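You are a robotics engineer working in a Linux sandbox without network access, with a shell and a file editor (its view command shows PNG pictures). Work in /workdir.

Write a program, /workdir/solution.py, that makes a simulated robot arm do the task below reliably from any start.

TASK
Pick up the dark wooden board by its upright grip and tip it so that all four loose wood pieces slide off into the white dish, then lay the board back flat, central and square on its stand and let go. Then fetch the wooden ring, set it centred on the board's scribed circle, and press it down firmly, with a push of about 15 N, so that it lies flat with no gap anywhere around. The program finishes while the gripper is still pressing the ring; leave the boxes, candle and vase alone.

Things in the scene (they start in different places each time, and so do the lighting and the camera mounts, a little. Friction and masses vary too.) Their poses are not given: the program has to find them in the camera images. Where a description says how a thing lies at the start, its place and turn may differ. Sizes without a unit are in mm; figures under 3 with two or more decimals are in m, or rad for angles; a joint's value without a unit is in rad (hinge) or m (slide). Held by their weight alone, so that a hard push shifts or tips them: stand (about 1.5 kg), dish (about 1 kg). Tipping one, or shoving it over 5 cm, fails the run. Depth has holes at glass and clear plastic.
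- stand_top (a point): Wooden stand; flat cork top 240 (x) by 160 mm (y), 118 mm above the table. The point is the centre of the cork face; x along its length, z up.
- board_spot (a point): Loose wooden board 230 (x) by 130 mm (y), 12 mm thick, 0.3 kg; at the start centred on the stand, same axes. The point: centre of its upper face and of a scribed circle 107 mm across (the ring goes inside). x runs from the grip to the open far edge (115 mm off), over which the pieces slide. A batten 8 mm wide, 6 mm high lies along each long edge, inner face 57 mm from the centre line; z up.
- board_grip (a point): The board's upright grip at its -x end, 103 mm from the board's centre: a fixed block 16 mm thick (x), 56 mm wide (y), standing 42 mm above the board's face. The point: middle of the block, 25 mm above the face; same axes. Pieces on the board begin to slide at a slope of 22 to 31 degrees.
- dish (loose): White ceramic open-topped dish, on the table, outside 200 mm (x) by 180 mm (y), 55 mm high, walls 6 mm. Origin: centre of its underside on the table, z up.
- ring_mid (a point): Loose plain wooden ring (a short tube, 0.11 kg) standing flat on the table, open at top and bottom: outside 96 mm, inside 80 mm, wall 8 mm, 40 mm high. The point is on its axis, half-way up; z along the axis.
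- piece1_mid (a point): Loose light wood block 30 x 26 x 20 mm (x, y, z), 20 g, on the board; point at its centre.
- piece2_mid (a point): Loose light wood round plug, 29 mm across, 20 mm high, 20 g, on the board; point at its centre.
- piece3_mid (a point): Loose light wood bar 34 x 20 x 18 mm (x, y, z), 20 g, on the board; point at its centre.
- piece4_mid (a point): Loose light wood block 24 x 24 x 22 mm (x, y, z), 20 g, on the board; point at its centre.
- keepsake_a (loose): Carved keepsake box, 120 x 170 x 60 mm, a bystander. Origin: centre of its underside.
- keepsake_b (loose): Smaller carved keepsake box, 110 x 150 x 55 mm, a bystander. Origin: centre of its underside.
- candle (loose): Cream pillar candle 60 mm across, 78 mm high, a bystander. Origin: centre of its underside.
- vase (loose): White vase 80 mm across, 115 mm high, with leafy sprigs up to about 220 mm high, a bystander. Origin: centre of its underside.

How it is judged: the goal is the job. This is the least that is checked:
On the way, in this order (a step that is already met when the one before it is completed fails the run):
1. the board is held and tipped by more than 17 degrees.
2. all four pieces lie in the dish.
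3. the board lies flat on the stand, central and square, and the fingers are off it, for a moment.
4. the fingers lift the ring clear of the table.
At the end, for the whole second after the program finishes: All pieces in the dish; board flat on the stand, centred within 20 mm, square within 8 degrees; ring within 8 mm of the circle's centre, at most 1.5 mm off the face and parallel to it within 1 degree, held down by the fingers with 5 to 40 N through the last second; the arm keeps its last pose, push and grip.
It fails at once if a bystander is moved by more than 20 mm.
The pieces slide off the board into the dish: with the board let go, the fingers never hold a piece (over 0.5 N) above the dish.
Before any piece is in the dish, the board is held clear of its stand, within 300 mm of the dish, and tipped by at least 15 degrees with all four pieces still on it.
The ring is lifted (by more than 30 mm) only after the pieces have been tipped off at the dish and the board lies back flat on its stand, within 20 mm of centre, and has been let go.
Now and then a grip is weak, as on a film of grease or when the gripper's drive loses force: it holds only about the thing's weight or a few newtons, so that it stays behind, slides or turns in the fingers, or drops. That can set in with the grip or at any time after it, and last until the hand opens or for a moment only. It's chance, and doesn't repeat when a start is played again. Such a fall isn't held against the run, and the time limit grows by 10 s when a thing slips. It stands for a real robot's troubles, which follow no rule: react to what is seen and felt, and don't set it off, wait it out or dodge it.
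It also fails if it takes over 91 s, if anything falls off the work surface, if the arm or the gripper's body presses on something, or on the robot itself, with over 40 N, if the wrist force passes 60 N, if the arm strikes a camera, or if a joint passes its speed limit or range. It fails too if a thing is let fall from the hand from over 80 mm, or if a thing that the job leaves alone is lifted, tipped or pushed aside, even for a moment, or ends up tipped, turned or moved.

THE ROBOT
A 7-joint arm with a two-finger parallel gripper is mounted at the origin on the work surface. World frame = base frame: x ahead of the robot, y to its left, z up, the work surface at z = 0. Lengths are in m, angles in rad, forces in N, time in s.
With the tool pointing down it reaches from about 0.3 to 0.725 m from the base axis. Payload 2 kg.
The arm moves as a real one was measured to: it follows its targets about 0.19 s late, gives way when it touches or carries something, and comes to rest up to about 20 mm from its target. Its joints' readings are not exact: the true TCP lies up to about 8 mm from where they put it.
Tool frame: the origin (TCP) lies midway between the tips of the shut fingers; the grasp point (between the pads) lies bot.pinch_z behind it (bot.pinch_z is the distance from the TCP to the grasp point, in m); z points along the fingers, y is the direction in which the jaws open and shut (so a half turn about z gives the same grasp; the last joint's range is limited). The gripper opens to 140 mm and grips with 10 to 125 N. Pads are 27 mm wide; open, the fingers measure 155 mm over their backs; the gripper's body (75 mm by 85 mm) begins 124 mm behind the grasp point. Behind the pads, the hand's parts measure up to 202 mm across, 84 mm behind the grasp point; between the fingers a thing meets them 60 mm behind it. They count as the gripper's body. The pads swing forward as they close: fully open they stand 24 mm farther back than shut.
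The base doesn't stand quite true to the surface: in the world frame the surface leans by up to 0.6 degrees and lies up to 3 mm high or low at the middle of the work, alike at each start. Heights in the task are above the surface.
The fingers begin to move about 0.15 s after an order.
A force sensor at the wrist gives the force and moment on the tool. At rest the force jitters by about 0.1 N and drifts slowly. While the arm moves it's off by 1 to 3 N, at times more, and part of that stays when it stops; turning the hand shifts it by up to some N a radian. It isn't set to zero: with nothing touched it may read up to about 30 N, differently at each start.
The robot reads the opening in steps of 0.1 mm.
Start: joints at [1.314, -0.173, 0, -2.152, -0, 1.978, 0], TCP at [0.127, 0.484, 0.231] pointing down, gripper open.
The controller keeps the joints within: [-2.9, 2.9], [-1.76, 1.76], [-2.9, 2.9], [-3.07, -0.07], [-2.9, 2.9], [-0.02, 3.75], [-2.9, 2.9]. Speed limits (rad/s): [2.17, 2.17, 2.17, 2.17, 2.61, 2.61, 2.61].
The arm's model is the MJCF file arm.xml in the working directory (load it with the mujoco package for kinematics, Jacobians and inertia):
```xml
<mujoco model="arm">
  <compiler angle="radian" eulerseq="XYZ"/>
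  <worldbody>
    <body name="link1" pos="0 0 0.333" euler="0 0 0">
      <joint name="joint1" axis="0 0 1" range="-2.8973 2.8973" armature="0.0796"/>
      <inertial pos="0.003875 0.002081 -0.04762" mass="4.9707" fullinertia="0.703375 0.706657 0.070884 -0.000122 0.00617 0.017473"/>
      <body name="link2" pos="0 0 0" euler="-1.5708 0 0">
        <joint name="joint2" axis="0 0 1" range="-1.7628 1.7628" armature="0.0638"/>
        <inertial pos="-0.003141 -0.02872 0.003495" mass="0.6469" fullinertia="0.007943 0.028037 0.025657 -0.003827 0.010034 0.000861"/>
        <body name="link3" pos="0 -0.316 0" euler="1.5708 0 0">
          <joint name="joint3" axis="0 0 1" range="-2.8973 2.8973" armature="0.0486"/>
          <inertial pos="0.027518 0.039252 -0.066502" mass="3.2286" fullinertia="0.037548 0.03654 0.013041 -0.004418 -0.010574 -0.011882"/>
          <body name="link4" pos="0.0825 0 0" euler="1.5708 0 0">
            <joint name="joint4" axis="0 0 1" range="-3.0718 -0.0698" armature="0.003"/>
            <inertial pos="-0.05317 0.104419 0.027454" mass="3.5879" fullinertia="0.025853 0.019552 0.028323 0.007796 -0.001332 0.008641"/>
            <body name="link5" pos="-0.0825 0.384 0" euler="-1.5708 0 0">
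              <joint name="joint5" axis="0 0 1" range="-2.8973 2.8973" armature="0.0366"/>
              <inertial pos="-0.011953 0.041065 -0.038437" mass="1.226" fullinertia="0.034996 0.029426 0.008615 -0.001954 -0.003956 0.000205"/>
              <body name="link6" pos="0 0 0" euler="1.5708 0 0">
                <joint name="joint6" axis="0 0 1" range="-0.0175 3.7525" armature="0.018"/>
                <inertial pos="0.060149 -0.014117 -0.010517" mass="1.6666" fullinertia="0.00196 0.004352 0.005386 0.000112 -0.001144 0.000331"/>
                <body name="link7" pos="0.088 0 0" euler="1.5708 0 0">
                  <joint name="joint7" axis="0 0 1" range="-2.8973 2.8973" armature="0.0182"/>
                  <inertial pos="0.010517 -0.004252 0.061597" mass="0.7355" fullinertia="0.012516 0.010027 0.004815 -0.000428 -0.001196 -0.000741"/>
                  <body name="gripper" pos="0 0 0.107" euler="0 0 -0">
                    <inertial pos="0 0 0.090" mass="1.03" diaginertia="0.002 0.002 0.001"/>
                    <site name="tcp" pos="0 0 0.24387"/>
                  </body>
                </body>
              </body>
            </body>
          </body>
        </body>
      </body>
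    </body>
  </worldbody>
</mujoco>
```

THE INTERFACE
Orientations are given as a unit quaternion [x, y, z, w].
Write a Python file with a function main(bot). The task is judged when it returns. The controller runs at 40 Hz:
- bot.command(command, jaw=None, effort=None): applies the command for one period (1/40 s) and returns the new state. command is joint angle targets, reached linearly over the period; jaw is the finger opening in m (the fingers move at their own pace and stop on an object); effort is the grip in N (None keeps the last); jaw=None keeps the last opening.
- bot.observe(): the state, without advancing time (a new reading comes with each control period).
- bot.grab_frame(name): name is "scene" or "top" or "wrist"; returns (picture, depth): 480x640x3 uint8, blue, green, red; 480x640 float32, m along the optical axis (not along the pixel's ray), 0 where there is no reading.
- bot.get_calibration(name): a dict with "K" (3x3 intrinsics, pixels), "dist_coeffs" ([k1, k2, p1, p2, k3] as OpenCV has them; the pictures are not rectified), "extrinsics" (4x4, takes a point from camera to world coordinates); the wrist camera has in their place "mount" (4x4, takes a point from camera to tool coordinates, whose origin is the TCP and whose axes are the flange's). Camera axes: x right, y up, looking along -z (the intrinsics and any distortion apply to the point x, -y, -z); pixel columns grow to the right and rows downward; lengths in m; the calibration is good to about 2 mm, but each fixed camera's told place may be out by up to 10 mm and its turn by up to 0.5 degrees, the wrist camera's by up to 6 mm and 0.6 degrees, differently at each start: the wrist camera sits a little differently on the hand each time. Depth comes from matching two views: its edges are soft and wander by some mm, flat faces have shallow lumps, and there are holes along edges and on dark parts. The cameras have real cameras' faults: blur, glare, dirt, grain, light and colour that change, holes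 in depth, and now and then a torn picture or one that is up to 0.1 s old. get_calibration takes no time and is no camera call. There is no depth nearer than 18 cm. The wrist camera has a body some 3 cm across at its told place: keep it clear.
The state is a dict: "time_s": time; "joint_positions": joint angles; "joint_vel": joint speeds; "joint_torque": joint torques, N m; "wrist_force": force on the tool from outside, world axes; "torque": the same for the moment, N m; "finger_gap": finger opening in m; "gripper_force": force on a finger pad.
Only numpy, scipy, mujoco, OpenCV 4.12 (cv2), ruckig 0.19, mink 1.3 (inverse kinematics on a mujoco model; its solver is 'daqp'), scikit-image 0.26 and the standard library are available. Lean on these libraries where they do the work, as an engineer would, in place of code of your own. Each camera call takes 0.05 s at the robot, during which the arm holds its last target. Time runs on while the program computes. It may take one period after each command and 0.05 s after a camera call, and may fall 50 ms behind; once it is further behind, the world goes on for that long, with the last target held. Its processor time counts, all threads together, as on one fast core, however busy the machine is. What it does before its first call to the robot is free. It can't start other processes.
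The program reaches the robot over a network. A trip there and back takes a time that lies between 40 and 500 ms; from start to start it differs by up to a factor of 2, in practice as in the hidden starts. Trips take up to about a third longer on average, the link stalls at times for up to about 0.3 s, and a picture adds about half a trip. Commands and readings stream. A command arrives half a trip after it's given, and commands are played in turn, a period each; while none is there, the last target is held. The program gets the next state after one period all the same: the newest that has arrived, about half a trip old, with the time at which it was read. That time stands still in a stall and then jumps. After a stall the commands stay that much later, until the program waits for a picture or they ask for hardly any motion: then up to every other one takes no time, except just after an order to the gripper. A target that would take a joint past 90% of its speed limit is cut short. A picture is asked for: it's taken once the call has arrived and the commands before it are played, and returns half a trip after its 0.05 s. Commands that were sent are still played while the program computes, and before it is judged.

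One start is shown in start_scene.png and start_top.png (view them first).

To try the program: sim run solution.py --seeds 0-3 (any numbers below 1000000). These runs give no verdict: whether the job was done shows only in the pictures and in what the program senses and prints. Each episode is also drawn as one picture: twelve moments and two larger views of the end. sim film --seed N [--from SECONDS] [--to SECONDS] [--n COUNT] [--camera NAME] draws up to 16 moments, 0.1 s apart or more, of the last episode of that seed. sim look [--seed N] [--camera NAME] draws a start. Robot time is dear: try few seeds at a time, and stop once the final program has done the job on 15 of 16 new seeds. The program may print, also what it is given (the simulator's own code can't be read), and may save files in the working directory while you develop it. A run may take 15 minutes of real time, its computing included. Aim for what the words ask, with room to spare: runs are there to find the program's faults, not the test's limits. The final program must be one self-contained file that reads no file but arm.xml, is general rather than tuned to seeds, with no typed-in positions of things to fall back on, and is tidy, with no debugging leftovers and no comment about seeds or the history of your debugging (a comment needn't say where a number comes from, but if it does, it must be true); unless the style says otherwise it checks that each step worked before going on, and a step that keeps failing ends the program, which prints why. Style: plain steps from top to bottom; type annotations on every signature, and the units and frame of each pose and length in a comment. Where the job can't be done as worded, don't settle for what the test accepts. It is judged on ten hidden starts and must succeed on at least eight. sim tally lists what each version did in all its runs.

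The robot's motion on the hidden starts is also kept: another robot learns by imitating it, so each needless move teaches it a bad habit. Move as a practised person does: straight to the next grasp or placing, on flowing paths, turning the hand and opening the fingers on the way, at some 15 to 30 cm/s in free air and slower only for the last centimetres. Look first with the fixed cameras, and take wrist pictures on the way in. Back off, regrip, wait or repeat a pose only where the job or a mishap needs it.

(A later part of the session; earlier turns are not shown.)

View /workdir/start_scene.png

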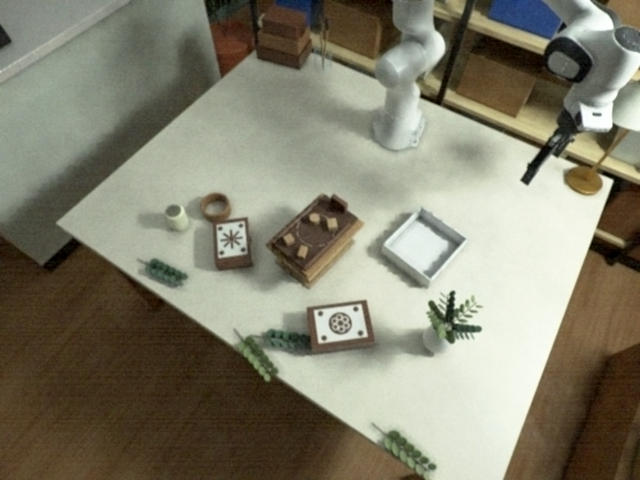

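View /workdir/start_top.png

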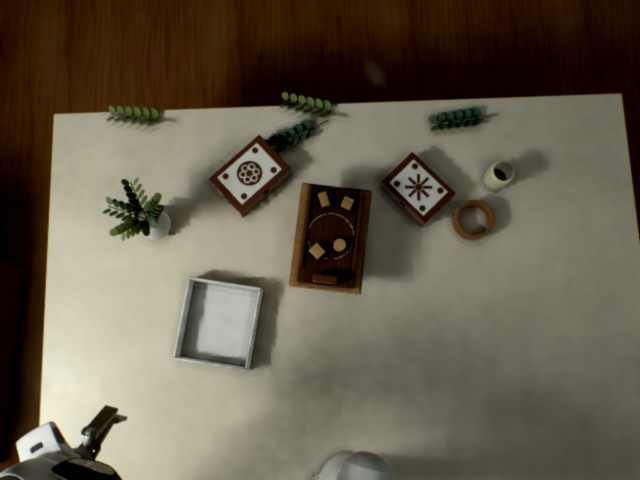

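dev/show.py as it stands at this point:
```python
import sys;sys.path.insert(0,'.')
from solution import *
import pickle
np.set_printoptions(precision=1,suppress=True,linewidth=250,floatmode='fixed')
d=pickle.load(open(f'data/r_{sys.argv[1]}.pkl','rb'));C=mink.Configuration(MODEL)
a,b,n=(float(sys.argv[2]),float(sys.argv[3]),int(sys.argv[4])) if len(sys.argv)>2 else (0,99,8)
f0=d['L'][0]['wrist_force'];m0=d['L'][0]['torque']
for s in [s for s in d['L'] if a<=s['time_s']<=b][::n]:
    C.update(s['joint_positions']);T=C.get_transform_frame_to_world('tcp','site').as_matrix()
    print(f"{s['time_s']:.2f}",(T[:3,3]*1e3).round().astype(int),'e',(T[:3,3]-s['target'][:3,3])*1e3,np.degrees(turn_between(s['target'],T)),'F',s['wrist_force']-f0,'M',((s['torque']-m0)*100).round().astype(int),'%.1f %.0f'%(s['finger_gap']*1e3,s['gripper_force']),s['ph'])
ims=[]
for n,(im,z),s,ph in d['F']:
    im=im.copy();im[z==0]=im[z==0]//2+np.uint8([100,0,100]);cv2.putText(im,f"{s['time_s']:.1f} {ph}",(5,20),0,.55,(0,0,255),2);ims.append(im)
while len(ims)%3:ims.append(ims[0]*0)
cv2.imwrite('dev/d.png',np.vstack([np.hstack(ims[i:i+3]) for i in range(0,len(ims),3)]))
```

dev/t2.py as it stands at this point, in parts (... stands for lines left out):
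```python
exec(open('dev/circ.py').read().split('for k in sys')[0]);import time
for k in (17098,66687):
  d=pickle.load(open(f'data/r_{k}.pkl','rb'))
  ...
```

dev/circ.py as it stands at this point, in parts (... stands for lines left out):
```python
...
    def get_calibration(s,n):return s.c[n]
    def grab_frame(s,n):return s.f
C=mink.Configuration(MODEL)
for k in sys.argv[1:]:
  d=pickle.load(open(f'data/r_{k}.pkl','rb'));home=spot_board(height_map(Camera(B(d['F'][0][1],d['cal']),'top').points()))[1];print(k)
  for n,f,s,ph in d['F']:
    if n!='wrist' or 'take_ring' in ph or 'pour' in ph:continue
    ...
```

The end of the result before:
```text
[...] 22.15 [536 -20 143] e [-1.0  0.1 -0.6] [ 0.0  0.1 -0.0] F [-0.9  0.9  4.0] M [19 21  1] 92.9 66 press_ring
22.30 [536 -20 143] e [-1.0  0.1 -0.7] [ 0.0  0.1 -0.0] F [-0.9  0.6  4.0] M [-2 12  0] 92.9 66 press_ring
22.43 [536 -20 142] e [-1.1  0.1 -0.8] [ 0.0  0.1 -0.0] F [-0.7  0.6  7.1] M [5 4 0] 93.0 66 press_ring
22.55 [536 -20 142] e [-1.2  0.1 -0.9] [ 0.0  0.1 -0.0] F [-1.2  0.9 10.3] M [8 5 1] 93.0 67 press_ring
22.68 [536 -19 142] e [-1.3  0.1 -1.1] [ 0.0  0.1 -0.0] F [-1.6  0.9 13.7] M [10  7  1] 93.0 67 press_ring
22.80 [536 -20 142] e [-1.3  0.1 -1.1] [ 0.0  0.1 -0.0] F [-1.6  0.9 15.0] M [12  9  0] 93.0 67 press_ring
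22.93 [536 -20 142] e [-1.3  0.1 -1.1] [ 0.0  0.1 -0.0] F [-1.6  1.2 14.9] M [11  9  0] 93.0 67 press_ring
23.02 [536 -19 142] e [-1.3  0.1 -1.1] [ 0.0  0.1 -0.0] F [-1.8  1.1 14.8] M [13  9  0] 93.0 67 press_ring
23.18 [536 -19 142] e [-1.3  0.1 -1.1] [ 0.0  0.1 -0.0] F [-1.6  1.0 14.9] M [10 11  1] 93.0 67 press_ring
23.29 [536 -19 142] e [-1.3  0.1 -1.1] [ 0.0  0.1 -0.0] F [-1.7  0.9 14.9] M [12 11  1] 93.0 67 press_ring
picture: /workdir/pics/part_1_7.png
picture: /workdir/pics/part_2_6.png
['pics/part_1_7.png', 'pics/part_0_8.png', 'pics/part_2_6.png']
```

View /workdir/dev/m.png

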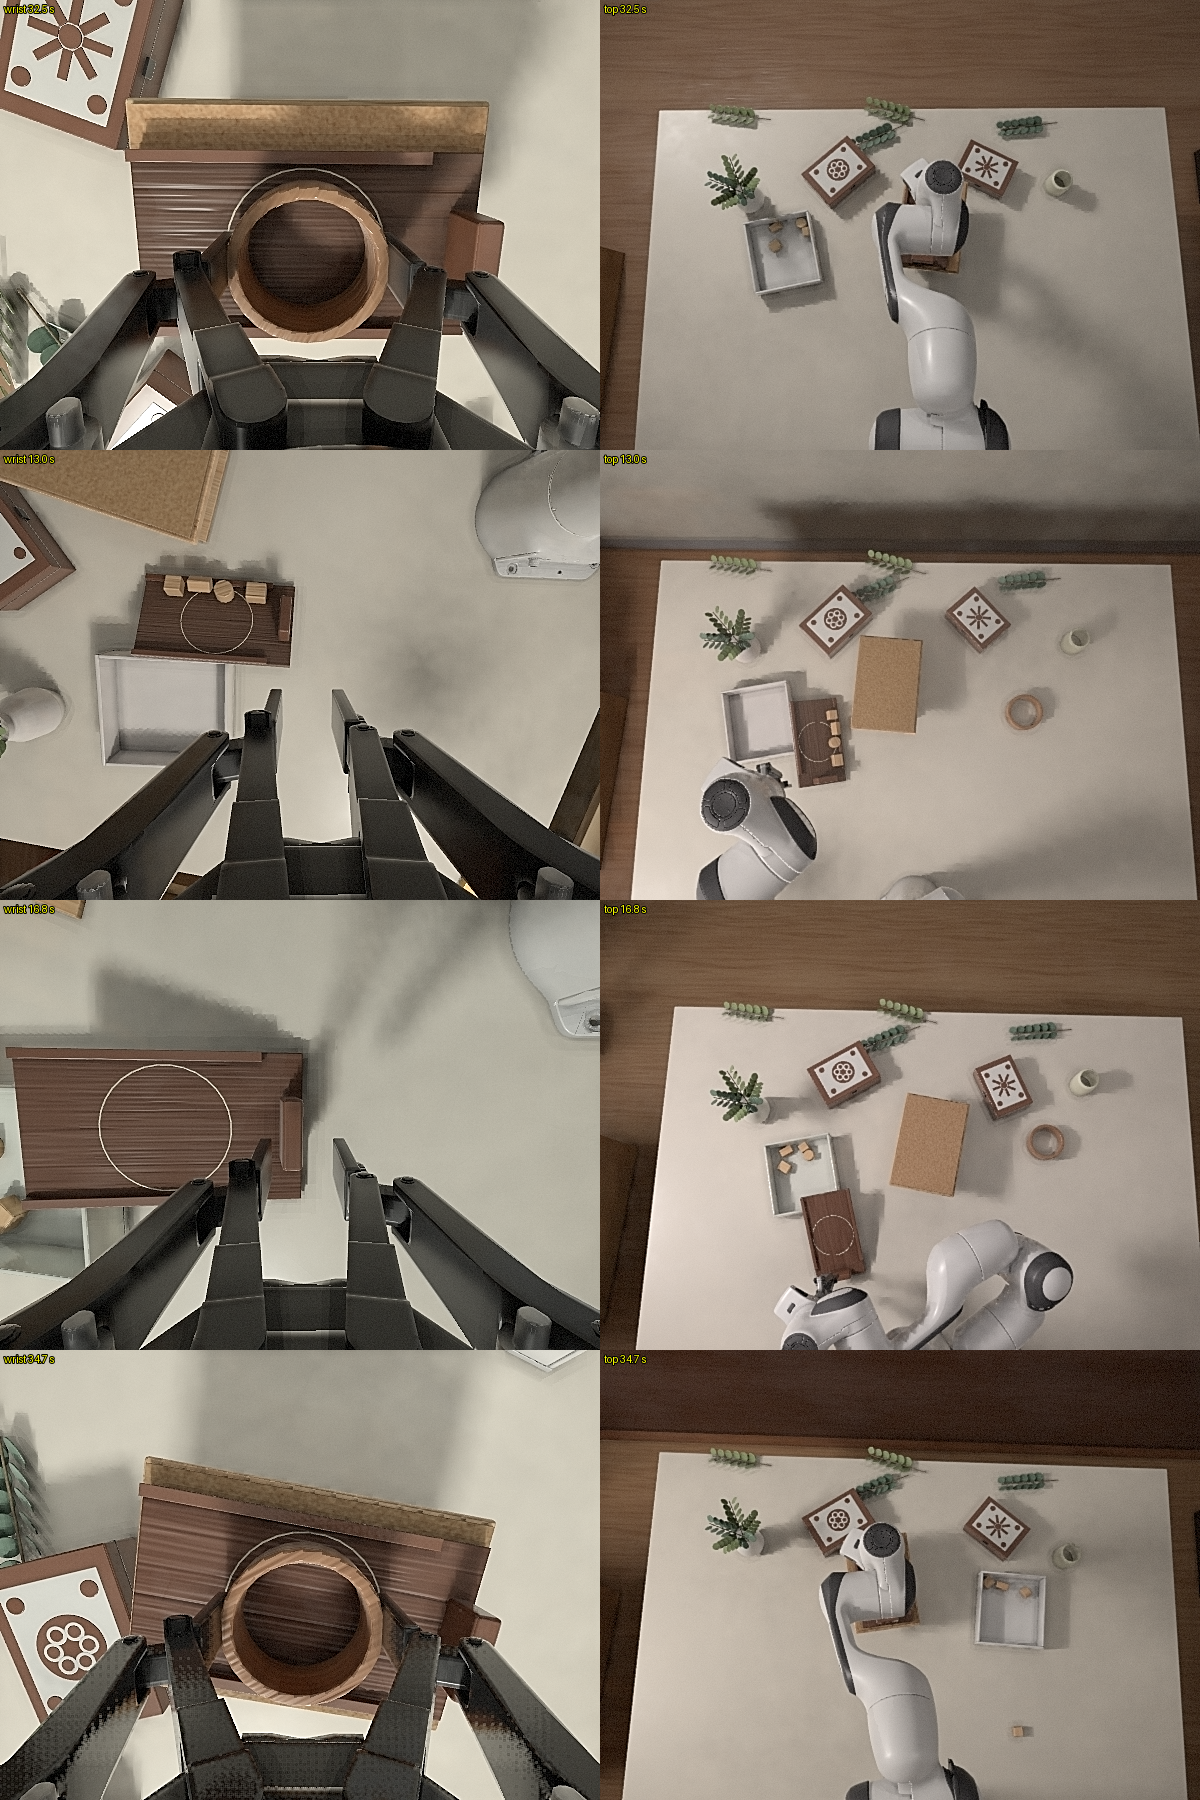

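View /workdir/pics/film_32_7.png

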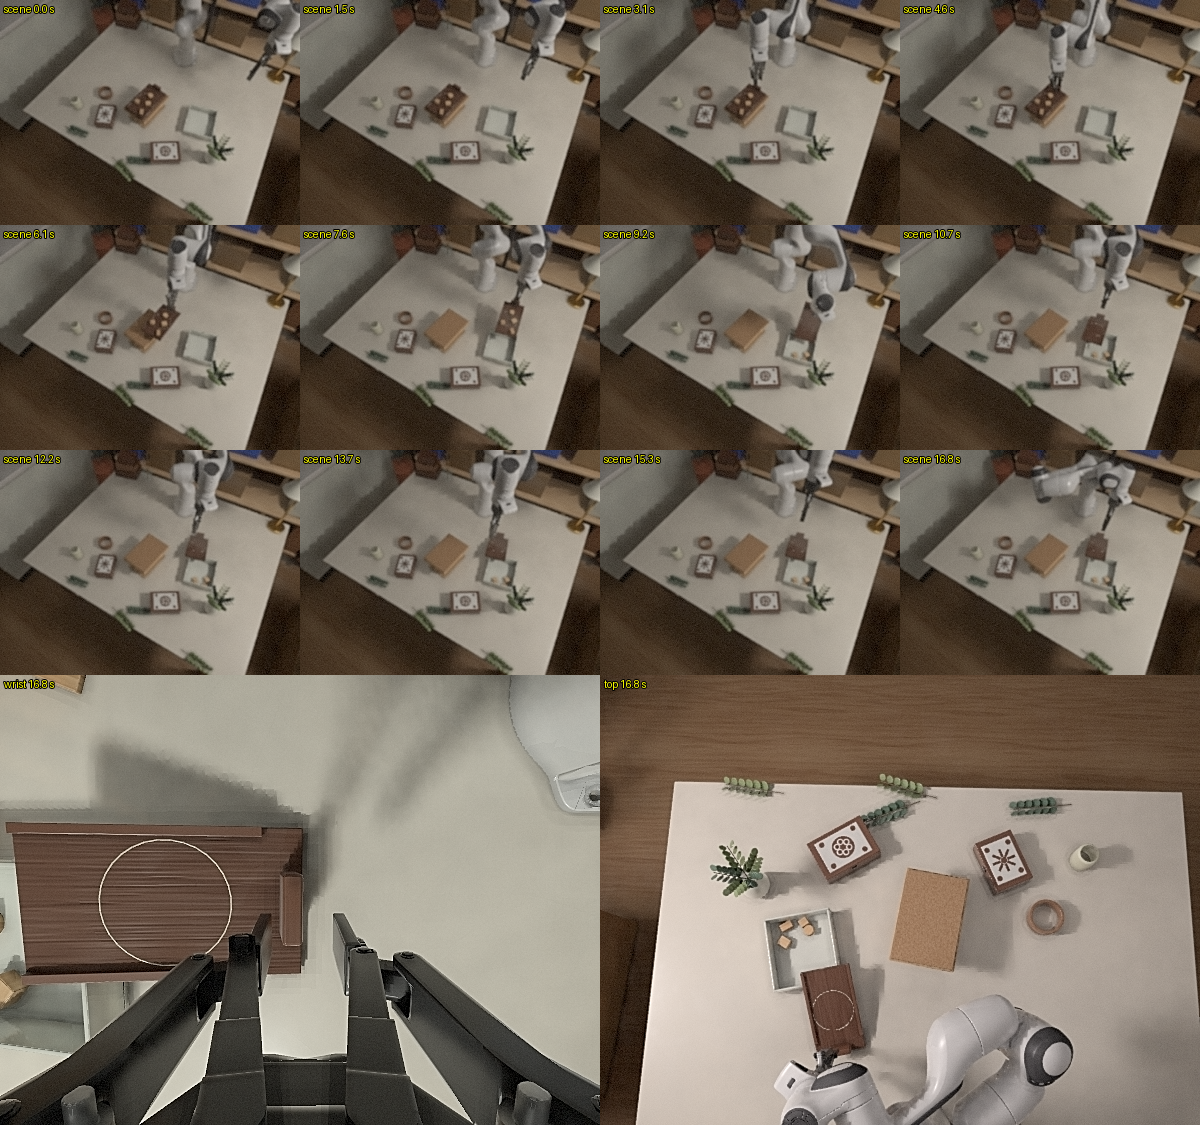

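```bash
cd /workdir; python dev/show.py 37177 18.5 31 5 | cut -c1-150; sim film --seed 5 --from 19 --to 28 --n 16;  cat > dev/t3.py <<'E'
exec(open('dev/circ.py').read().split('for k in sys')[0]);import time
ims=[]
for k in (37177,56493):
  d=pickle.load(open(f'data/r_{k}.pkl','rb'));row=[]
  for n,f,s,ph in d['F']:
    if n=='wrist':continue
    im=f[0].astype(float);w=np.log((im[...,2]+8)/(im[...,0]+8));w-=np.median(w[200:400,100:540])
    row.append(np.vstack([f[0],cv2.applyColorMap(np.clip((w+.2)*255,0,255).astype(np.uint8),cv2.COLORMAP_TURBO)]))
  ims.append(np.hstack(row[:3]))
cv2.imwrite('dev/m.png',np.vstack(ims))
E
python dev/t3.py
```

View /workdir/dev/m.png

View /workdir/dev/d.png

```text
18.52 [ 439 -303    7] e [-1.4 -1.5  1.9] [ 0.0  0.0 -0.1] F [ 0.1 -0.6 -0.4] M [-3  3 -1] 124.0 0 take_ring/grip/hold
18.63 [ 439 -303    6] e [-1.4 -1.5  0.7] [ 0.0  0.1 -0.1] F [-0.3 -0.1 -0.0] M [-1  2 -2] 124.0 0 take_ring/grip/hold
18.74 [ 439 -303    6] e [-1.4 -1.4  0.6] [ 0.0  0.1 -0.1] F [-0.2 -0.2  0.2] M [-3  2 -2] 124.0 0 take_ring/grip/hold
18.88 [ 439 -303    6] e [-1.0 -1.5  0.9] [-0.0  0.0 -0.1] F [-10.3   8.1  49.5] M [285 389 -49] 94.2 44 take_ring/grip/hold
19.01 [ 440 -304    7] e [-0.2 -1.9  1.3] [-0.1 -0.1 -0.1] F [-0.3 -0.0 -0.6] M [-3  3  0] 93.1 65 bring_ring/move
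19.12 [ 439 -303    6] e [-0.7 -1.6 -8.6] [-0.1 -0.0 -0.1] F [-0.4  0.1  4.3] M [13 35 -3] 93.1 65 bring_ring/move
19.26 [ 440 -303    7] e [ -0.6  -1.6 -27.9] [-0.1 -0.0 -0.1] F [ 0.4 -0.8 -1.4] M [-7 -5 -2] 93.1 65 bring_ring/move
19.38 [ 439 -302   12] e [ -1.5  -0.7 -53.2] [ 0.0  0.1 -0.1] F [-0.0  0.3 -2.7] M [-1  6 -1] 93.1 65 bring_ring/move
19.52 [ 440 -303   34] e [ -0.3  -1.3 -68.1] [ 0.1  0.3 -0.1] F [ 0.0  0.0 -3.5] M [-3  0 -1] 93.1 65 bring_ring/move
19.62 [ 442 -304   62] e [  1.4  -2.6 -77.8] [ 0.0  0.3 -0.1] F [ 0.2  1.4 -2.8] M [-5 -4 -1] 93.1 65 bring_ring/move
19.73 [ 443 -304   95] e [  2.4  -2.7 -76.0] [ 0.0  0.2 -0.1] F [ 0.1  0.2 -0.8] M [-4 -1 -1] 93.1 65 bring_ring/move
19.88 [ 442 -303  142] e [  0.5  -4.5 -46.5] [ 0.0  0.2 -0.0] F [ 0.7  0.2 -1.2] M [-3  0 -1] 93.1 65 bring_ring/move
20.02 [ 441 -303  176] e [ -8.5 -17.7 -22.2] [-0.0  0.1 -0.0] F [ 0.1 -0.6  1.9] M [-1  1 -1] 93.1 65 bring_ring/move
20.13 [ 442 -300  191] e [-23.8 -42.3 -14.4] [-0.0  0.1  0.0] F [-1.2 -2.4  0.3] M [-25  18   1] 93.1 65 bring_ring/move
20.24 [ 448 -287  198] e [-35.9 -62.4 -11.3] [0.1 0.1 0.1] F [-1.1 -1.8 -1.1] M [-27  18   1] 93.1 65 bring_ring/move
20.39 [ 468 -253  205] e [-34.3 -60.3  -5.7] [0.1 0.2 0.1] F [ 0.6 -0.9 -0.2] M [-13   6  -1] 93.1 65 bring_ring/move
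20.51 [ 487 -219  209] e [-34.1 -59.1  -1.8] [0.1 0.0 0.2] F [1.0 0.6 0.0] M [ 0  1 -1] 104.0 0 bring_ring/move
20.63 [ 505 -186  212] e [-28.5 -47.9   2.2] [-0.0 -0.1  0.2] F [-0.2  0.4 -0.3] M [-2  1 -1] 87.9 0 bring_ring/move
20.77 [ 523 -152  213] e [-12.6 -18.8   3.0] [-0.0 -0.3  0.2] F [ 0.5  0.1 -1.3] M [ 9 -1 -2] 54.6 0 bring_ring/move
20.88 [ 534 -133  212] e [-1.6  1.2  1.8] [-0.0 -0.3  0.2] F [1.4 1.6 0.0] M [ 29 -12  -1] 25.4 0 find_ring/let_go/hold
21.01 [ 536 -130  211] e [0.5 3.3 1.0] [ 0.0 -0.1  0.0] F [ 0.2 -0.4  0.1] M [-4  4  0] 0.2 0 find_ring/let_go/hold
21.12 [ 536 -132  210] e [-0.1  1.7  0.4] [ 0.0 -0.0 -0.1] F [ 0.1 -0.7  0.2] M [-10   4  -1] 0.0 0 find_ring/let_go/release/hold
21.24 [ 536 -132  209] e [-0.3  1.7 -0.6] [ 0.1  0.1 -0.1] F [ 0.4 -0.0  0.3] M [-3  1 -1] 0.0 0 find_ring/let_go/release/hold
21.39 [ 536 -132  209] e [-0.2  1.7 -1.2] [ 0.1  0.1 -0.1] F [ 0.3 -0.3  0.2] M [-6  2 -1] 6.0 0 find_ring/let_go/release/hold
21.50 [ 536 -132  209] e [-0.1  1.7 -1.1] [ 0.1  0.1 -0.1] F [0.0 0.0 0.3] M [-1  1 -1] 32.8 0 find_ring/let_go/release/hold
21.62 [ 536 -132  209] e [-0.0  1.6 -1.1] [ 0.1  0.1 -0.1] F [-0.0 -0.4  0.2] M [-4  3 -1] 61.9 0 find_ring/let_go/release/hold
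21.74 [ 536 -132  209] e [ 0.0  1.6 -1.0] [ 0.1  0.1 -0.1] F [ 0.0 -0.2  0.2] M [-2  3  0] 93.2 0 find_ring/let_go/release/hold
21.88 [ 536 -132  209] e [ 0.0  1.6 -1.1] [ 0.1  0.1 -0.1] F [ 0.0 -0.2  0.3] M [-5  2  0] 123.6 0 find_ring/move
22.02 [ 536 -132  209] e [ 0.1  1.6 -4.5] [-0.0  0.1 -0.1] F [ 0.2 -0.2  0.1] M [-5  2 -1] 124.0 0 find_ring/move
22.14 [ 536 -132  209] e [  0.1   1.6 -14.6] [-0.2  0.2 -0.1] F [-0.1 -0.0 -0.4] M [-4  2 -1] 124.0 0 find_ring/move
22.23 [ 536 -132  211] e [  0.4   1.5 -21.1] [-0.4  0.3 -0.1] F [ 0.4 -0.1 -1.0] M [-5  1 -1] 124.0 0 find_ring/move
22.38 [ 537 -132  224] e [  0.9   1.7 -11.4] [-0.3  0.2 -0.0] F [0.1 0.8 0.4] M [-1  0  0] 124.0 0 find_ring/move
22.51 [ 536 -134  233] e [ 0.3 -0.0 -2.0] [-0.1  0.1  0.0] F [-0.6 -1.0  0.9] M [-6  5 -2] 124.0 0 find_ring/look/hold
22.88 [ 536 -135  235] e [-0.4 -1.4  0.5] [-0.0  0.0  0.0] F [-0.2 -0.1 -0.1] M [-5  3 -2] 124.0 0 reach_for_ring/move
22.98 [ 536 -135  235] e [-0.4 -0.7  3.9] [-0.0  0.0  0.0] F [-0.3 -0.1 -0.1] M [-5  4 -1] 124.0 0 reach_for_ring/move
23.13 [ 536 -135  235] e [-0.5  1.9 16.7] [-0.0  0.0  0.0] F [-0.1 -0.1 -0.1] M [-5  5 -2] 124.0 0 reach_for_ring/move
23.24 [ 535 -135  234] e [-0.8  6.4 39.1] [-0.0 -0.0  0.0] F [-0.5 -0.1  0.8] M [-4  3 -1] 124.0 0 reach_for_ring/move
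23.36 [ 536 -137  226] e [-1.0 11.7 63.9] [-0.0 -0.1  0.0] F [-0.3 -0.3  1.9] M [-1  8 -1] 124.0 0 reach_for_ring/move
23.50 [ 537 -141  202] e [-0.1 14.1 75.4] [-0.0 -0.1  0.0] F [-0.4  1.3  1.6] M [-1  6 -1] 124.0 0 reach_for_ring/move
23.63 [ 538 -148  167] e [ 0.5 13.1 70.3] [-0.0 -0.0 -0.0] F [-2.1 -0.7  0.6] M [-5  4  0] 124.0 0 reach_for_ring/move
23.73 [ 538 -154  137] e [ 0.4 11.2 60.2] [-0.0  0.0 -0.0] F [-1.9 -0.5 -1.7] M [-7  5 -1] 124.0 0 reach_for_ring/move
23.85 [ 537 -160  105] e [-0.1  6.8 37.3] [-0.0  0.1 -0.0] F [-0.2  0.3 -2.2] M [-8  4 -1] 124.0 0 reach_for_ring/move
24.01 [ 537 -166   76] e [-0.7  1.6  9.7] [ 0.0  0.1 -0.0] F [-0.9 -0.8 -0.7] M [-10   5  -2] 124.0 0 reach_for_ring/move
24.12 [ 537 -168   67] e [-0.6 -0.2  0.5] [ 0.0  0.1 -0.0] F [-0.1 -1.2 -1.1] M [-10   4  -1] 124.0 0 reach_for_ring/look/hold
24.54 [ 537 -168   65] e [-0.1 -0.6 -0.2] [0.0 0.1 0.0] F [-0.1 -0.2  0.2] M [-5  5  0] 124.0 0 take_ring/move
24.65 [ 537 -168   65] e [ 0.2 -1.2  6.6] [ 0.2 -0.0  0.0] F [-0.1 -0.2  0.1] M [-6  4  0] 124.0 0 take_ring/move
24.80 [ 537 -168   65] e [ 0.6 -2.1 21.2] [ 0.5 -0.1 -0.0] F [-0.1 -0.2  0.7] M [-5  5 -1] 124.0 0 take_ring/move
24.92 [ 537 -168   59] e [ 0.3 -2.9 31.1] [ 0.5 -0.2 -0.0] F [-0.2 -0.5  1.5] M [-8  4  0] 124.0 0 take_ring/move
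25.03 [ 536 -168   45] e [-0.3 -2.3 28.2] [ 0.2 -0.1 -0.0] F [-0.0 -0.4  0.6] M [-2  4  0] 124.0 0 take_ring/move
25.17 [ 536 -166   26] e [-0.9 -0.7 17.0] [0.1 0.0 0.0] F [ 0.1 -0.8 -1.0] M [ 0  3 -1] 124.0 0 take_ring/move
25.30 [ 536 -165   14] e [-0.9 -0.3  8.3] [0.1 0.1 0.0] F [ 0.2 -0.2 -0.5] M [-1  2 -1] 124.0 0 take_ring/move
25.43 [ 536 -166    8] e [-0.5 -0.4  2.7] [0.0 0.1 0.0] F [-0.0  0.1 -0.5] M [-4  2 -1] 124.0 0 take_ring/move
25.54 [ 536 -166    6] e [-0.3 -0.4  0.3] [0.0 0.1 0.0] F [-0.3 -0.1 -0.1] M [-2  4 -1] 124.0 0 take_ring/grip/hold
25.67 [ 536 -166    5] e [-0.2 -0.5  0.0] [0.0 0.0 0.0] F [ 0.0 -0.2  0.2] M [-2  3 -1] 124.0 0 take_ring/grip/hold
25.79 [ 536 -166    5] e [-0.2 -0.5  0.0] [0.0 0.0 0.0] F [ 0.0 -0.3  0.0] M [-3  0  0] 114.1 0 take_ring/grip/hold
25.92 [ 538 -166    8] e [ 1.3 -0.9  2.5] [-0.1 -0.2  0.0] F [ 0.5 -0.5  1.7] M [ -9 -15   0] 92.7 65 take_ring/grip/hold
26.05 [ 537 -166    7] e [ 0.6 -0.6  0.1] [-0.0 -0.1  0.0] F [-0.3 -0.4 -0.4] M [-1  2 -2] 92.7 66 bring_ring/move
26.16 [ 537 -166    6] e [ 0.5 -0.6 -9.2] [-0.0 -0.1  0.0] F [-0.5 -0.0  3.1] M [ 3 28  0] 92.7 66 bring_ring/move
26.26 [ 537 -166    6] e [  0.6  -0.6 -28.8] [-0.0 -0.1  0.0] F [-0.1 -0.2 -0.2] M [ 2  1 -2] 92.7 66 bring_ring/move
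26.40 [ 536 -166   11] e [ -0.6  -0.3 -54.5] [0.0 0.1 0.0] F [-0.5 -0.3 -2.4] M [-1  4  0] 92.7 66 bring_ring/move
26.54 [ 537 -166   32] e [  0.3  -0.8 -70.4] [ 0.0  0.3 -0.0] F [ 0.7 -0.2 -2.8] M [-2 -1  0] 92.7 66 bring_ring/move
26.67 [ 539 -167   64] e [  2.3  -1.8 -75.9] [-0.1  0.3 -0.1] F [  2.6  -0.1 -16.2] M [-112  -78    1] 92.4 70 bring_ring/move
26.80 [ 536 -165   96] e [ -0.3   0.6 -76.7] [ 0.1  0.8 -0.0] F [-2.1 -0.8 -4.1] M [ 2 17  3] 92.4 71 bring_ring/move
26.93 [ 537 -167  135] e [ -0.4  -5.4 -58.4] [-0.0  0.6 -0.1] F [-0.7 -5.4 -0.2] M [-155   33   10] 92.4 71 bring_ring/move
27.04 [ 538 -167  172] e [ -5.8 -20.7 -33.2] [-0.0  0.2 -0.1] F [ 0.7 -0.6  0.4] M [-2 -5  0] 92.4 70 bring_ring/move
27.16 [ 538 -164  195] e [-17.3 -45.4 -15.5] [-0.0  0.0 -0.0] F [-0.9 -2.6  1.4] M [-25  12   0] 92.4 70 bring_ring/move
27.29 [ 544 -147  208] e [-25.8 -61.3  -1.8] [-0.0 -0.0  0.0] F [ 0.4 -1.7  0.0] M [-27   5   0] 92.4 70 bring_ring/move
27.43 [ 556 -114  212] e [-23.9 -52.3  11.8] [ 0.0 -0.0  0.1] F [-0.6 -0.9 -0.6] M [-14   8   0] 92.4 70 bring_ring/move
27.45 [ 559 -106  212] e [-26.3 -57.5  27.8] [ 0.0 -0.0  0.1] F [ 0.6 -0.5 -0.2] M [-8  5  1] 92.4 70 bring_ring/move
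27.63 [576 -60 203] e [-10.0 -14.9  33.3] [ 0.0 -0.0  0.2] F [-0.1  1.5  0.9] M [22 -4 -1] 92.4 70 bring_ring/move
27.79 [583 -47 187] e [-3.8 -2.2 24.7] [0.1 0.3 0.1] F [-0.5  0.9 -1.6] M [11 -1 -2] 92.4 70 bring_ring/move
27.92 [586 -47 178] e [-1.0 -2.5 17.3] [ 0.1  0.2 -0.0] F [ 0.5  0.2 -0.8] M [-6 -2 -2] 92.4 70 bring_ring/move
28.04 [587 -47 169] e [ 0.4 -2.6  8.2] [ 0.1  0.0 -0.1] F [-0.6 -0.0 -0.1] M [-3  2 -1] 92.4 70 bring_ring/view_ring_and_board/look/hold
28.18 [587 -47 163] e [ 0.4 -2.2  1.4] [ 0.1  0.0 -0.0] F [-0.4  0.1 -1.3] M [-5  5 -1] 92.4 70 bring_ring/view_ring_and_board/look/hold
28.69 [587 -44 161] e [ 0.6 -0.3  0.5] [0.0 0.0 0.0] F [-0.4 -0.1 -0.7] M [-3  4 -1] 92.4 70 press_ring/move
28.81 [587 -44 161] e [ 1.1 -4.3  4.3] [-0.1  0.1  0.0] F [-0.2 -0.2 -0.5] M [-5  2 -1] 92.4 70 press_ring/move
28.93 [587 -44 161] e [ 1.8 -9.8 11.5] [-0.4  0.1  0.0] F [-0.4 -0.9 -0.1] M [-11   4  -2] 92.4 70 press_ring/move
29.06 [587 -39 156] e [ 1.7 -7.8 14.4] [-0.3  0.1  0.0] F [ 0.2 -0.7 -0.8] M [-10   3   0] 92.4 70 press_ring/move
29.19 [586 -32 147] e [ 0.9 -1.6  9.1] [-0.1  0.0  0.1] F [-0.7 -0.0 -0.9] M [ 1  5 -1] 92.4 70 press_ring/move
29.30 [585 -30 141] e [0.4 0.3 3.5] [-0.1  0.1  0.1] F [-0.4  0.0 -1.1] M [-1  4  0] 92.4 70 press_ring/move
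29.43 [585 -30 137] e [ 0.2  0.4 -0.0] [-0.1  0.1  0.1] F [-0.9  0.1  1.2] M [ 4 17 -1] 92.4 70 press_ring
29.56 [585 -30 137] e [0.5 0.4 0.0] [-0.1  0.0  0.1] F [-0.2 -0.2 -0.5] M [-7  2  0] 92.4 70 press_ring
29.66 [585 -30 137] e [ 0.4  0.4 -0.1] [-0.1  0.0  0.1] F [-0.2  0.1  1.3] M [-2 -2  1] 92.4 70 press_ring
29.81 [585 -30 137] e [ 0.2  0.4 -0.3] [-0.1  0.0  0.1] F [-0.8  0.2  5.2] M [ 0 -1  2] 92.4 71 press_ring
29.94 [585 -30 137] e [ 0.1  0.4 -0.4] [-0.1  0.0  0.1] F [-0.8  0.2  8.8] M [2 1 2] 92.4 71 press_ring
30.03 [585 -30 137] e [ 0.1  0.5 -0.5] [-0.1  0.0  0.1] F [-0.7  0.1 10.8] M [ 3 -1  4] 92.4 71 press_ring
30.18 [585 -30 137] e [-0.0  0.5 -0.6] [-0.1  0.1  0.1] F [-0.3 -0.0 14.5] M [ 5 -1  6] 92.4 71 press_ring
30.32 [585 -30 137] e [-0.1  0.5 -0.7] [-0.1  0.1  0.1] F [-0.4  0.0 15.2] M [6 2 5] 92.4 72 press_ring
30.44 [585 -30 137] e [-0.1  0.5 -0.7] [-0.1  0.1  0.1] F [-0.3 -0.0 15.3] M [5 1 6] 92.4 72 press_ring
30.54 [585 -30 137] e [-0.1  0.5 -0.7] [-0.1  0.1  0.1] F [-0.2  0.1 15.2] M [5 1 5] 92.4 72 press_ring
30.69 [585 -30 137] e [-0.1  0.5 -0.7] [-0.1  0.1  0.1] F [-0.4  0.0 15.2] M [6 2 6] 92.4 72 press_ring
30.81 [585 -30 137] e [-0.1  0.5 -0.7] [-0.1  0.1  0.1] F [-0.2  0.1 15.2] M [6 2 7] 92.4 72 press_ring
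picture: /workdir/pics/part_3_5.png
```

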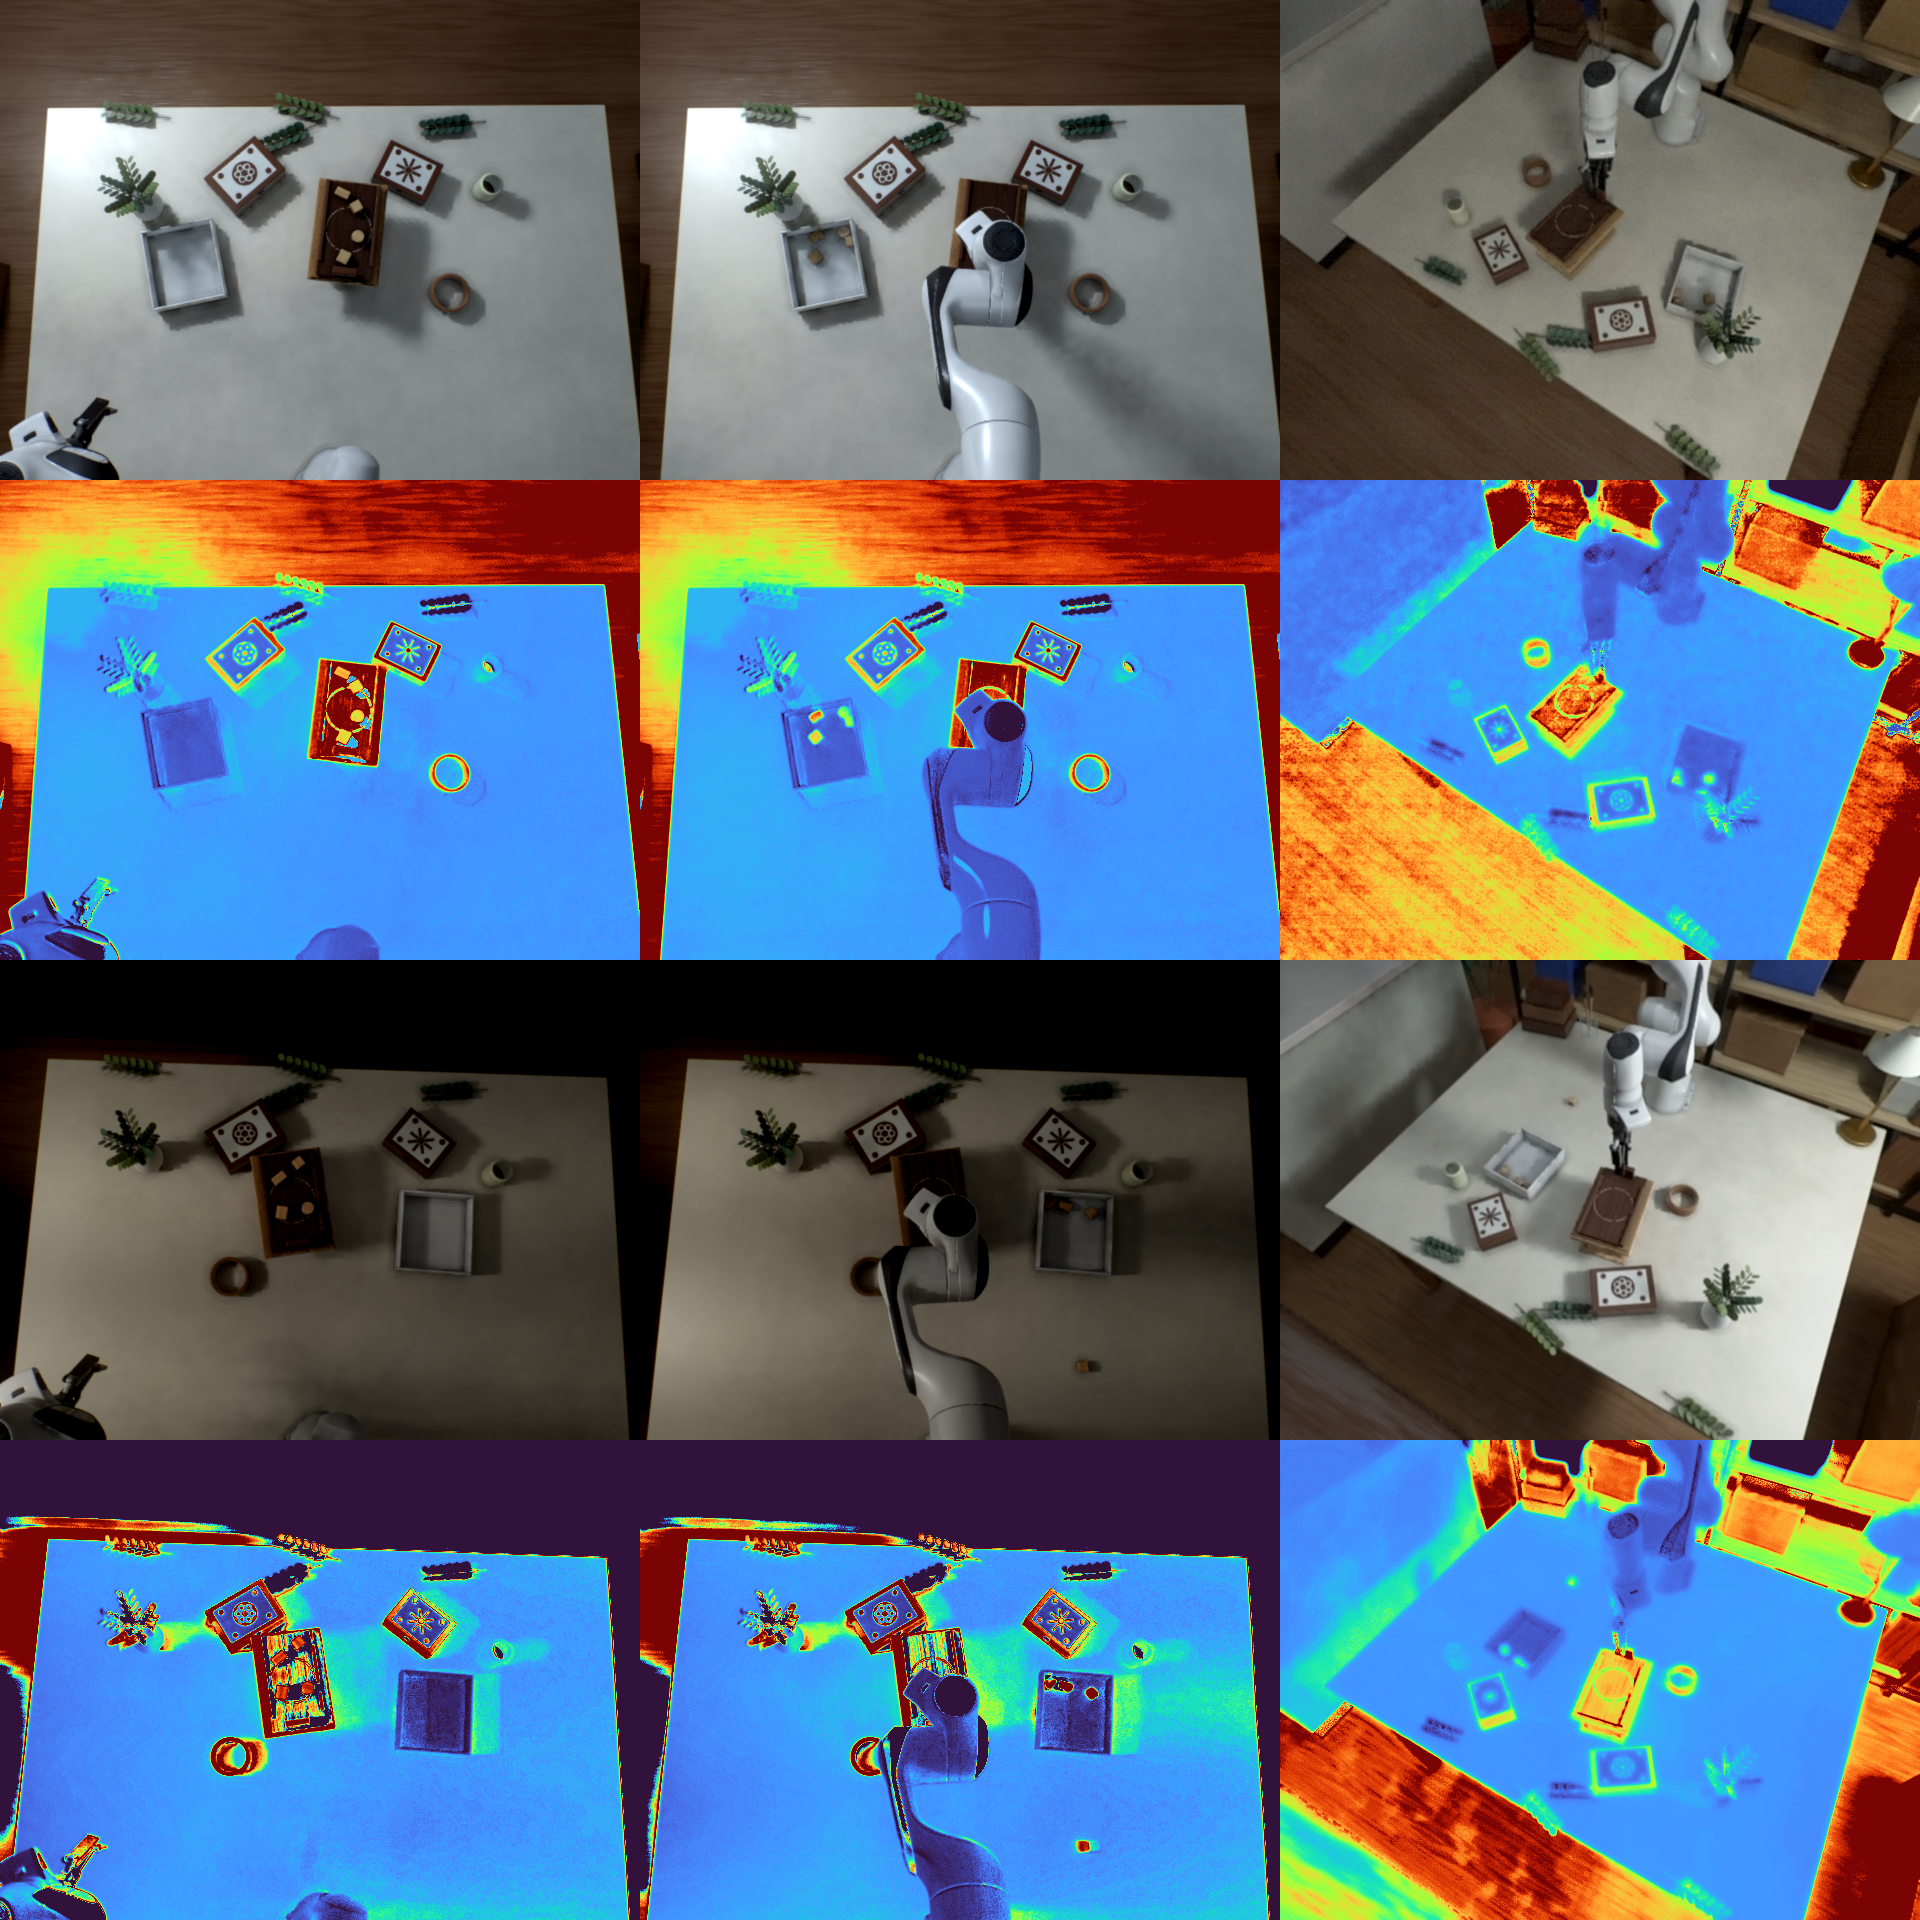

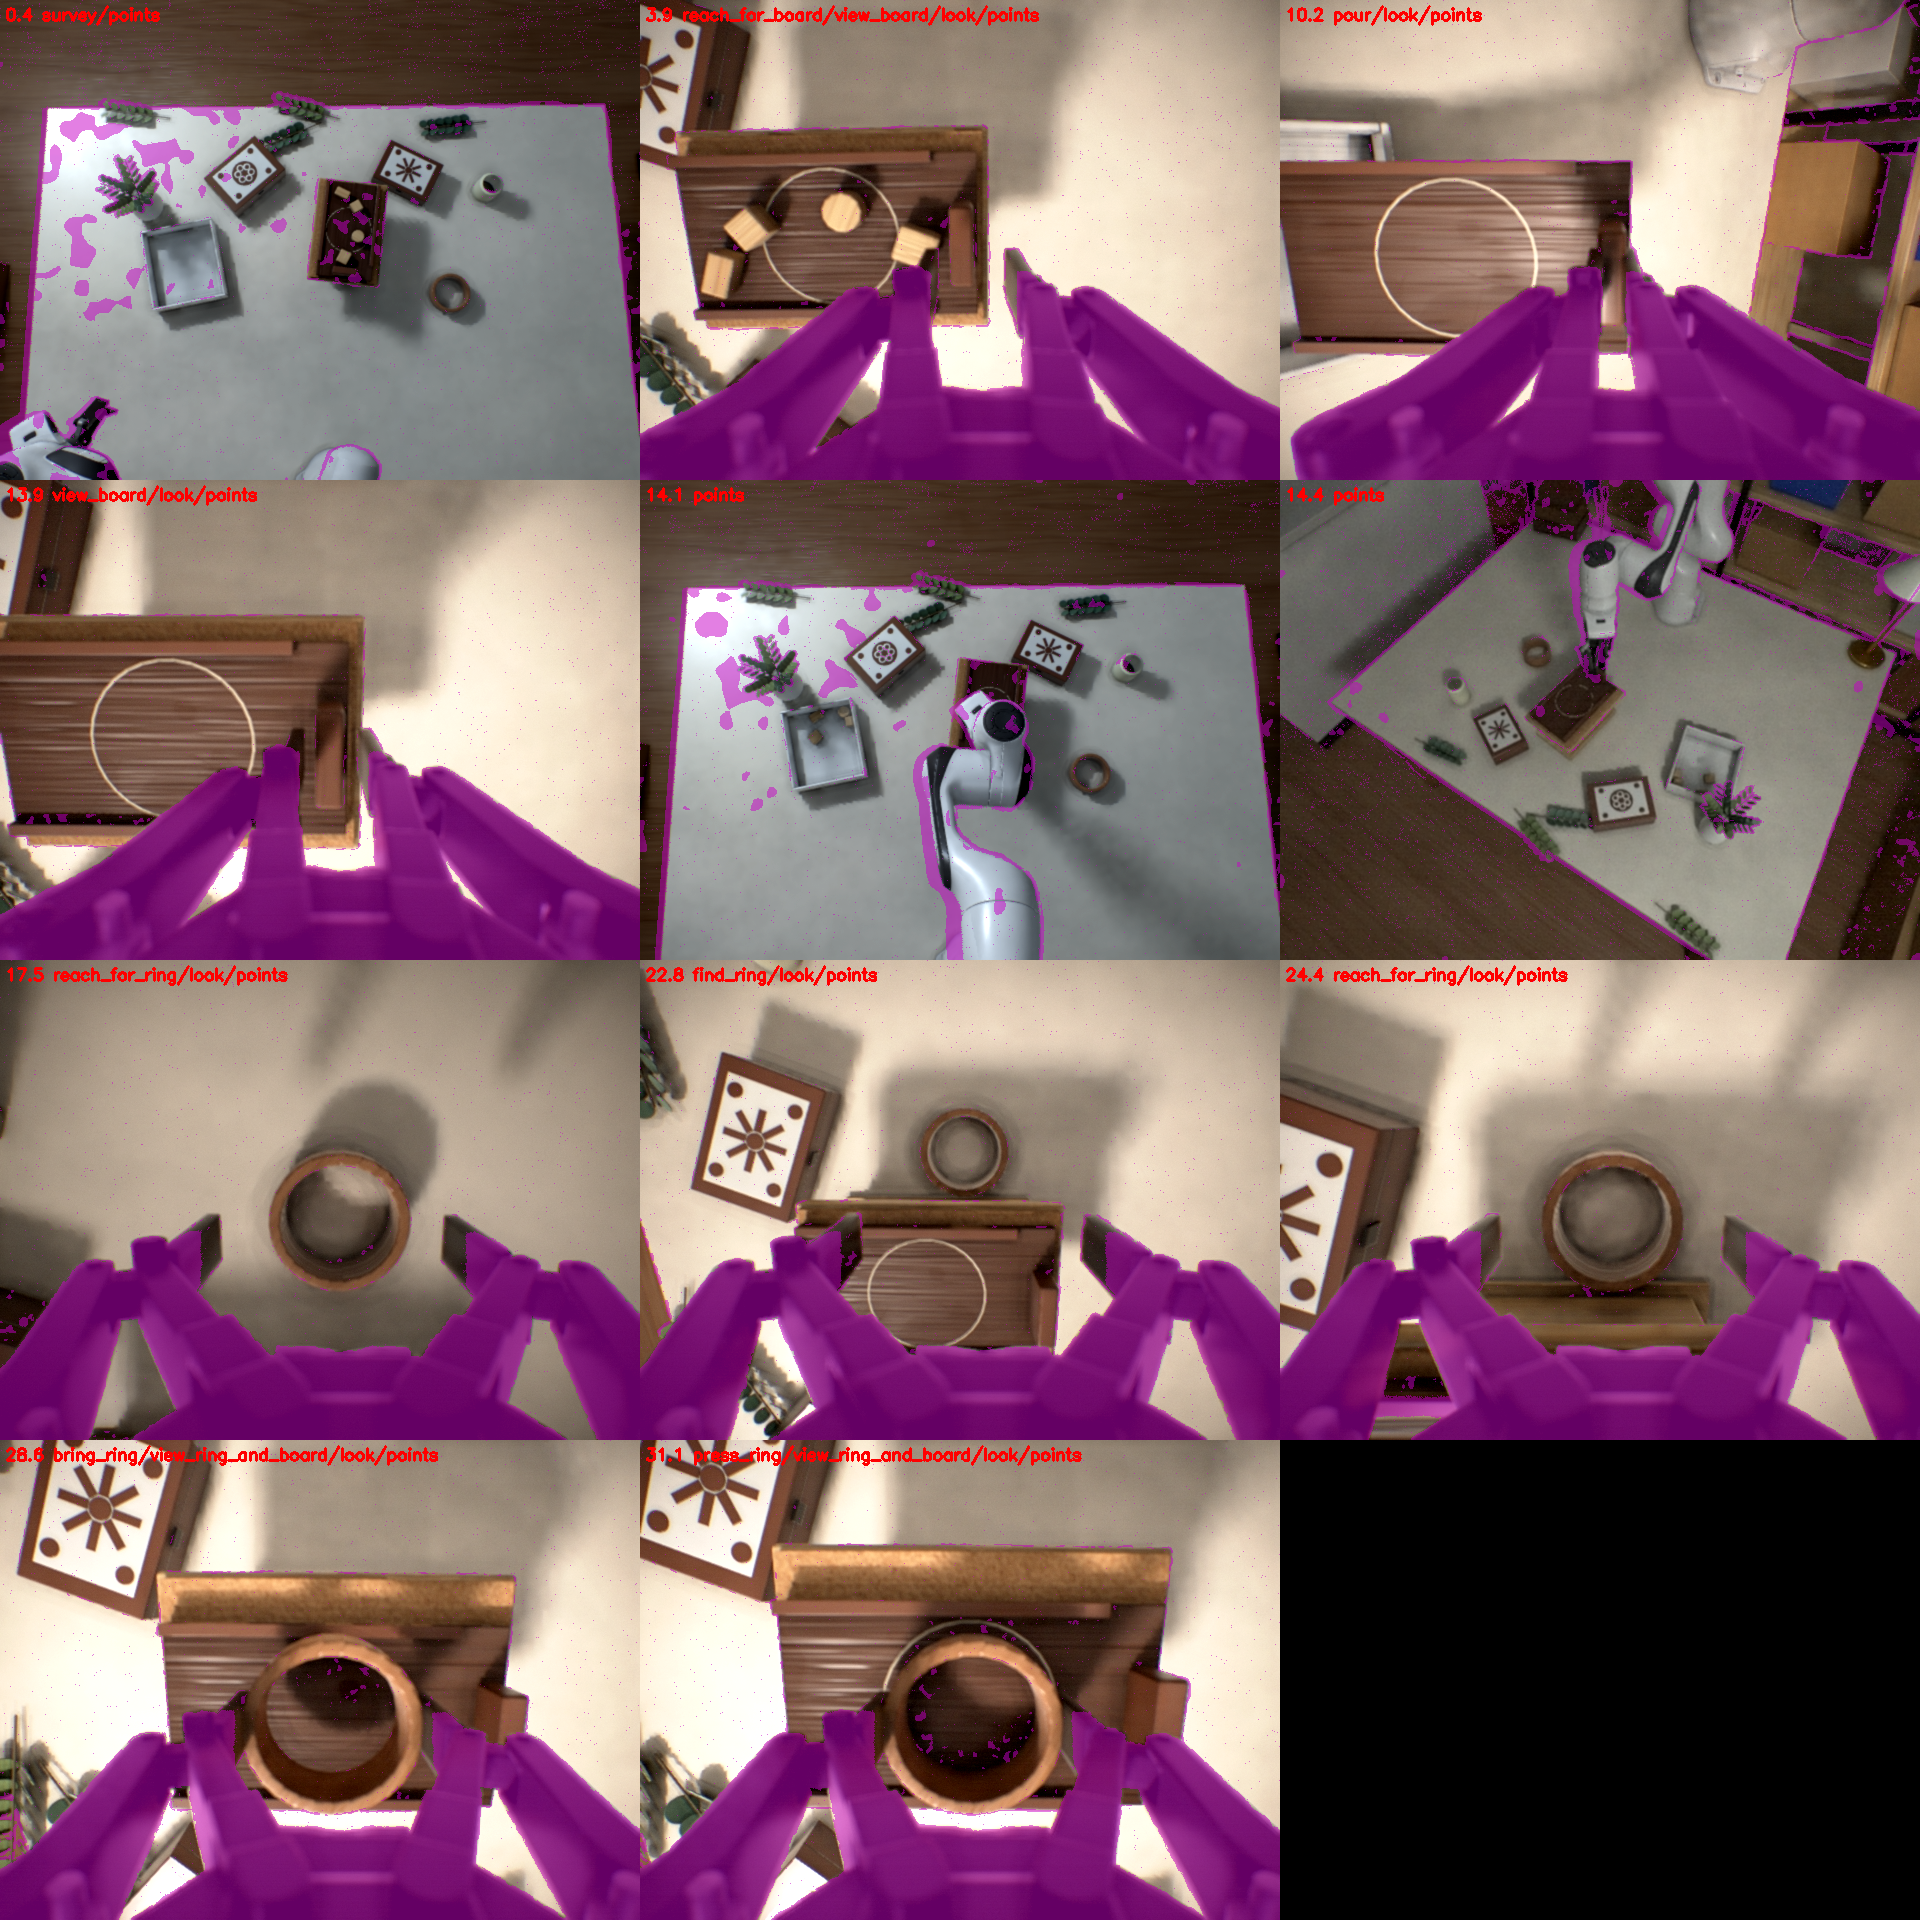

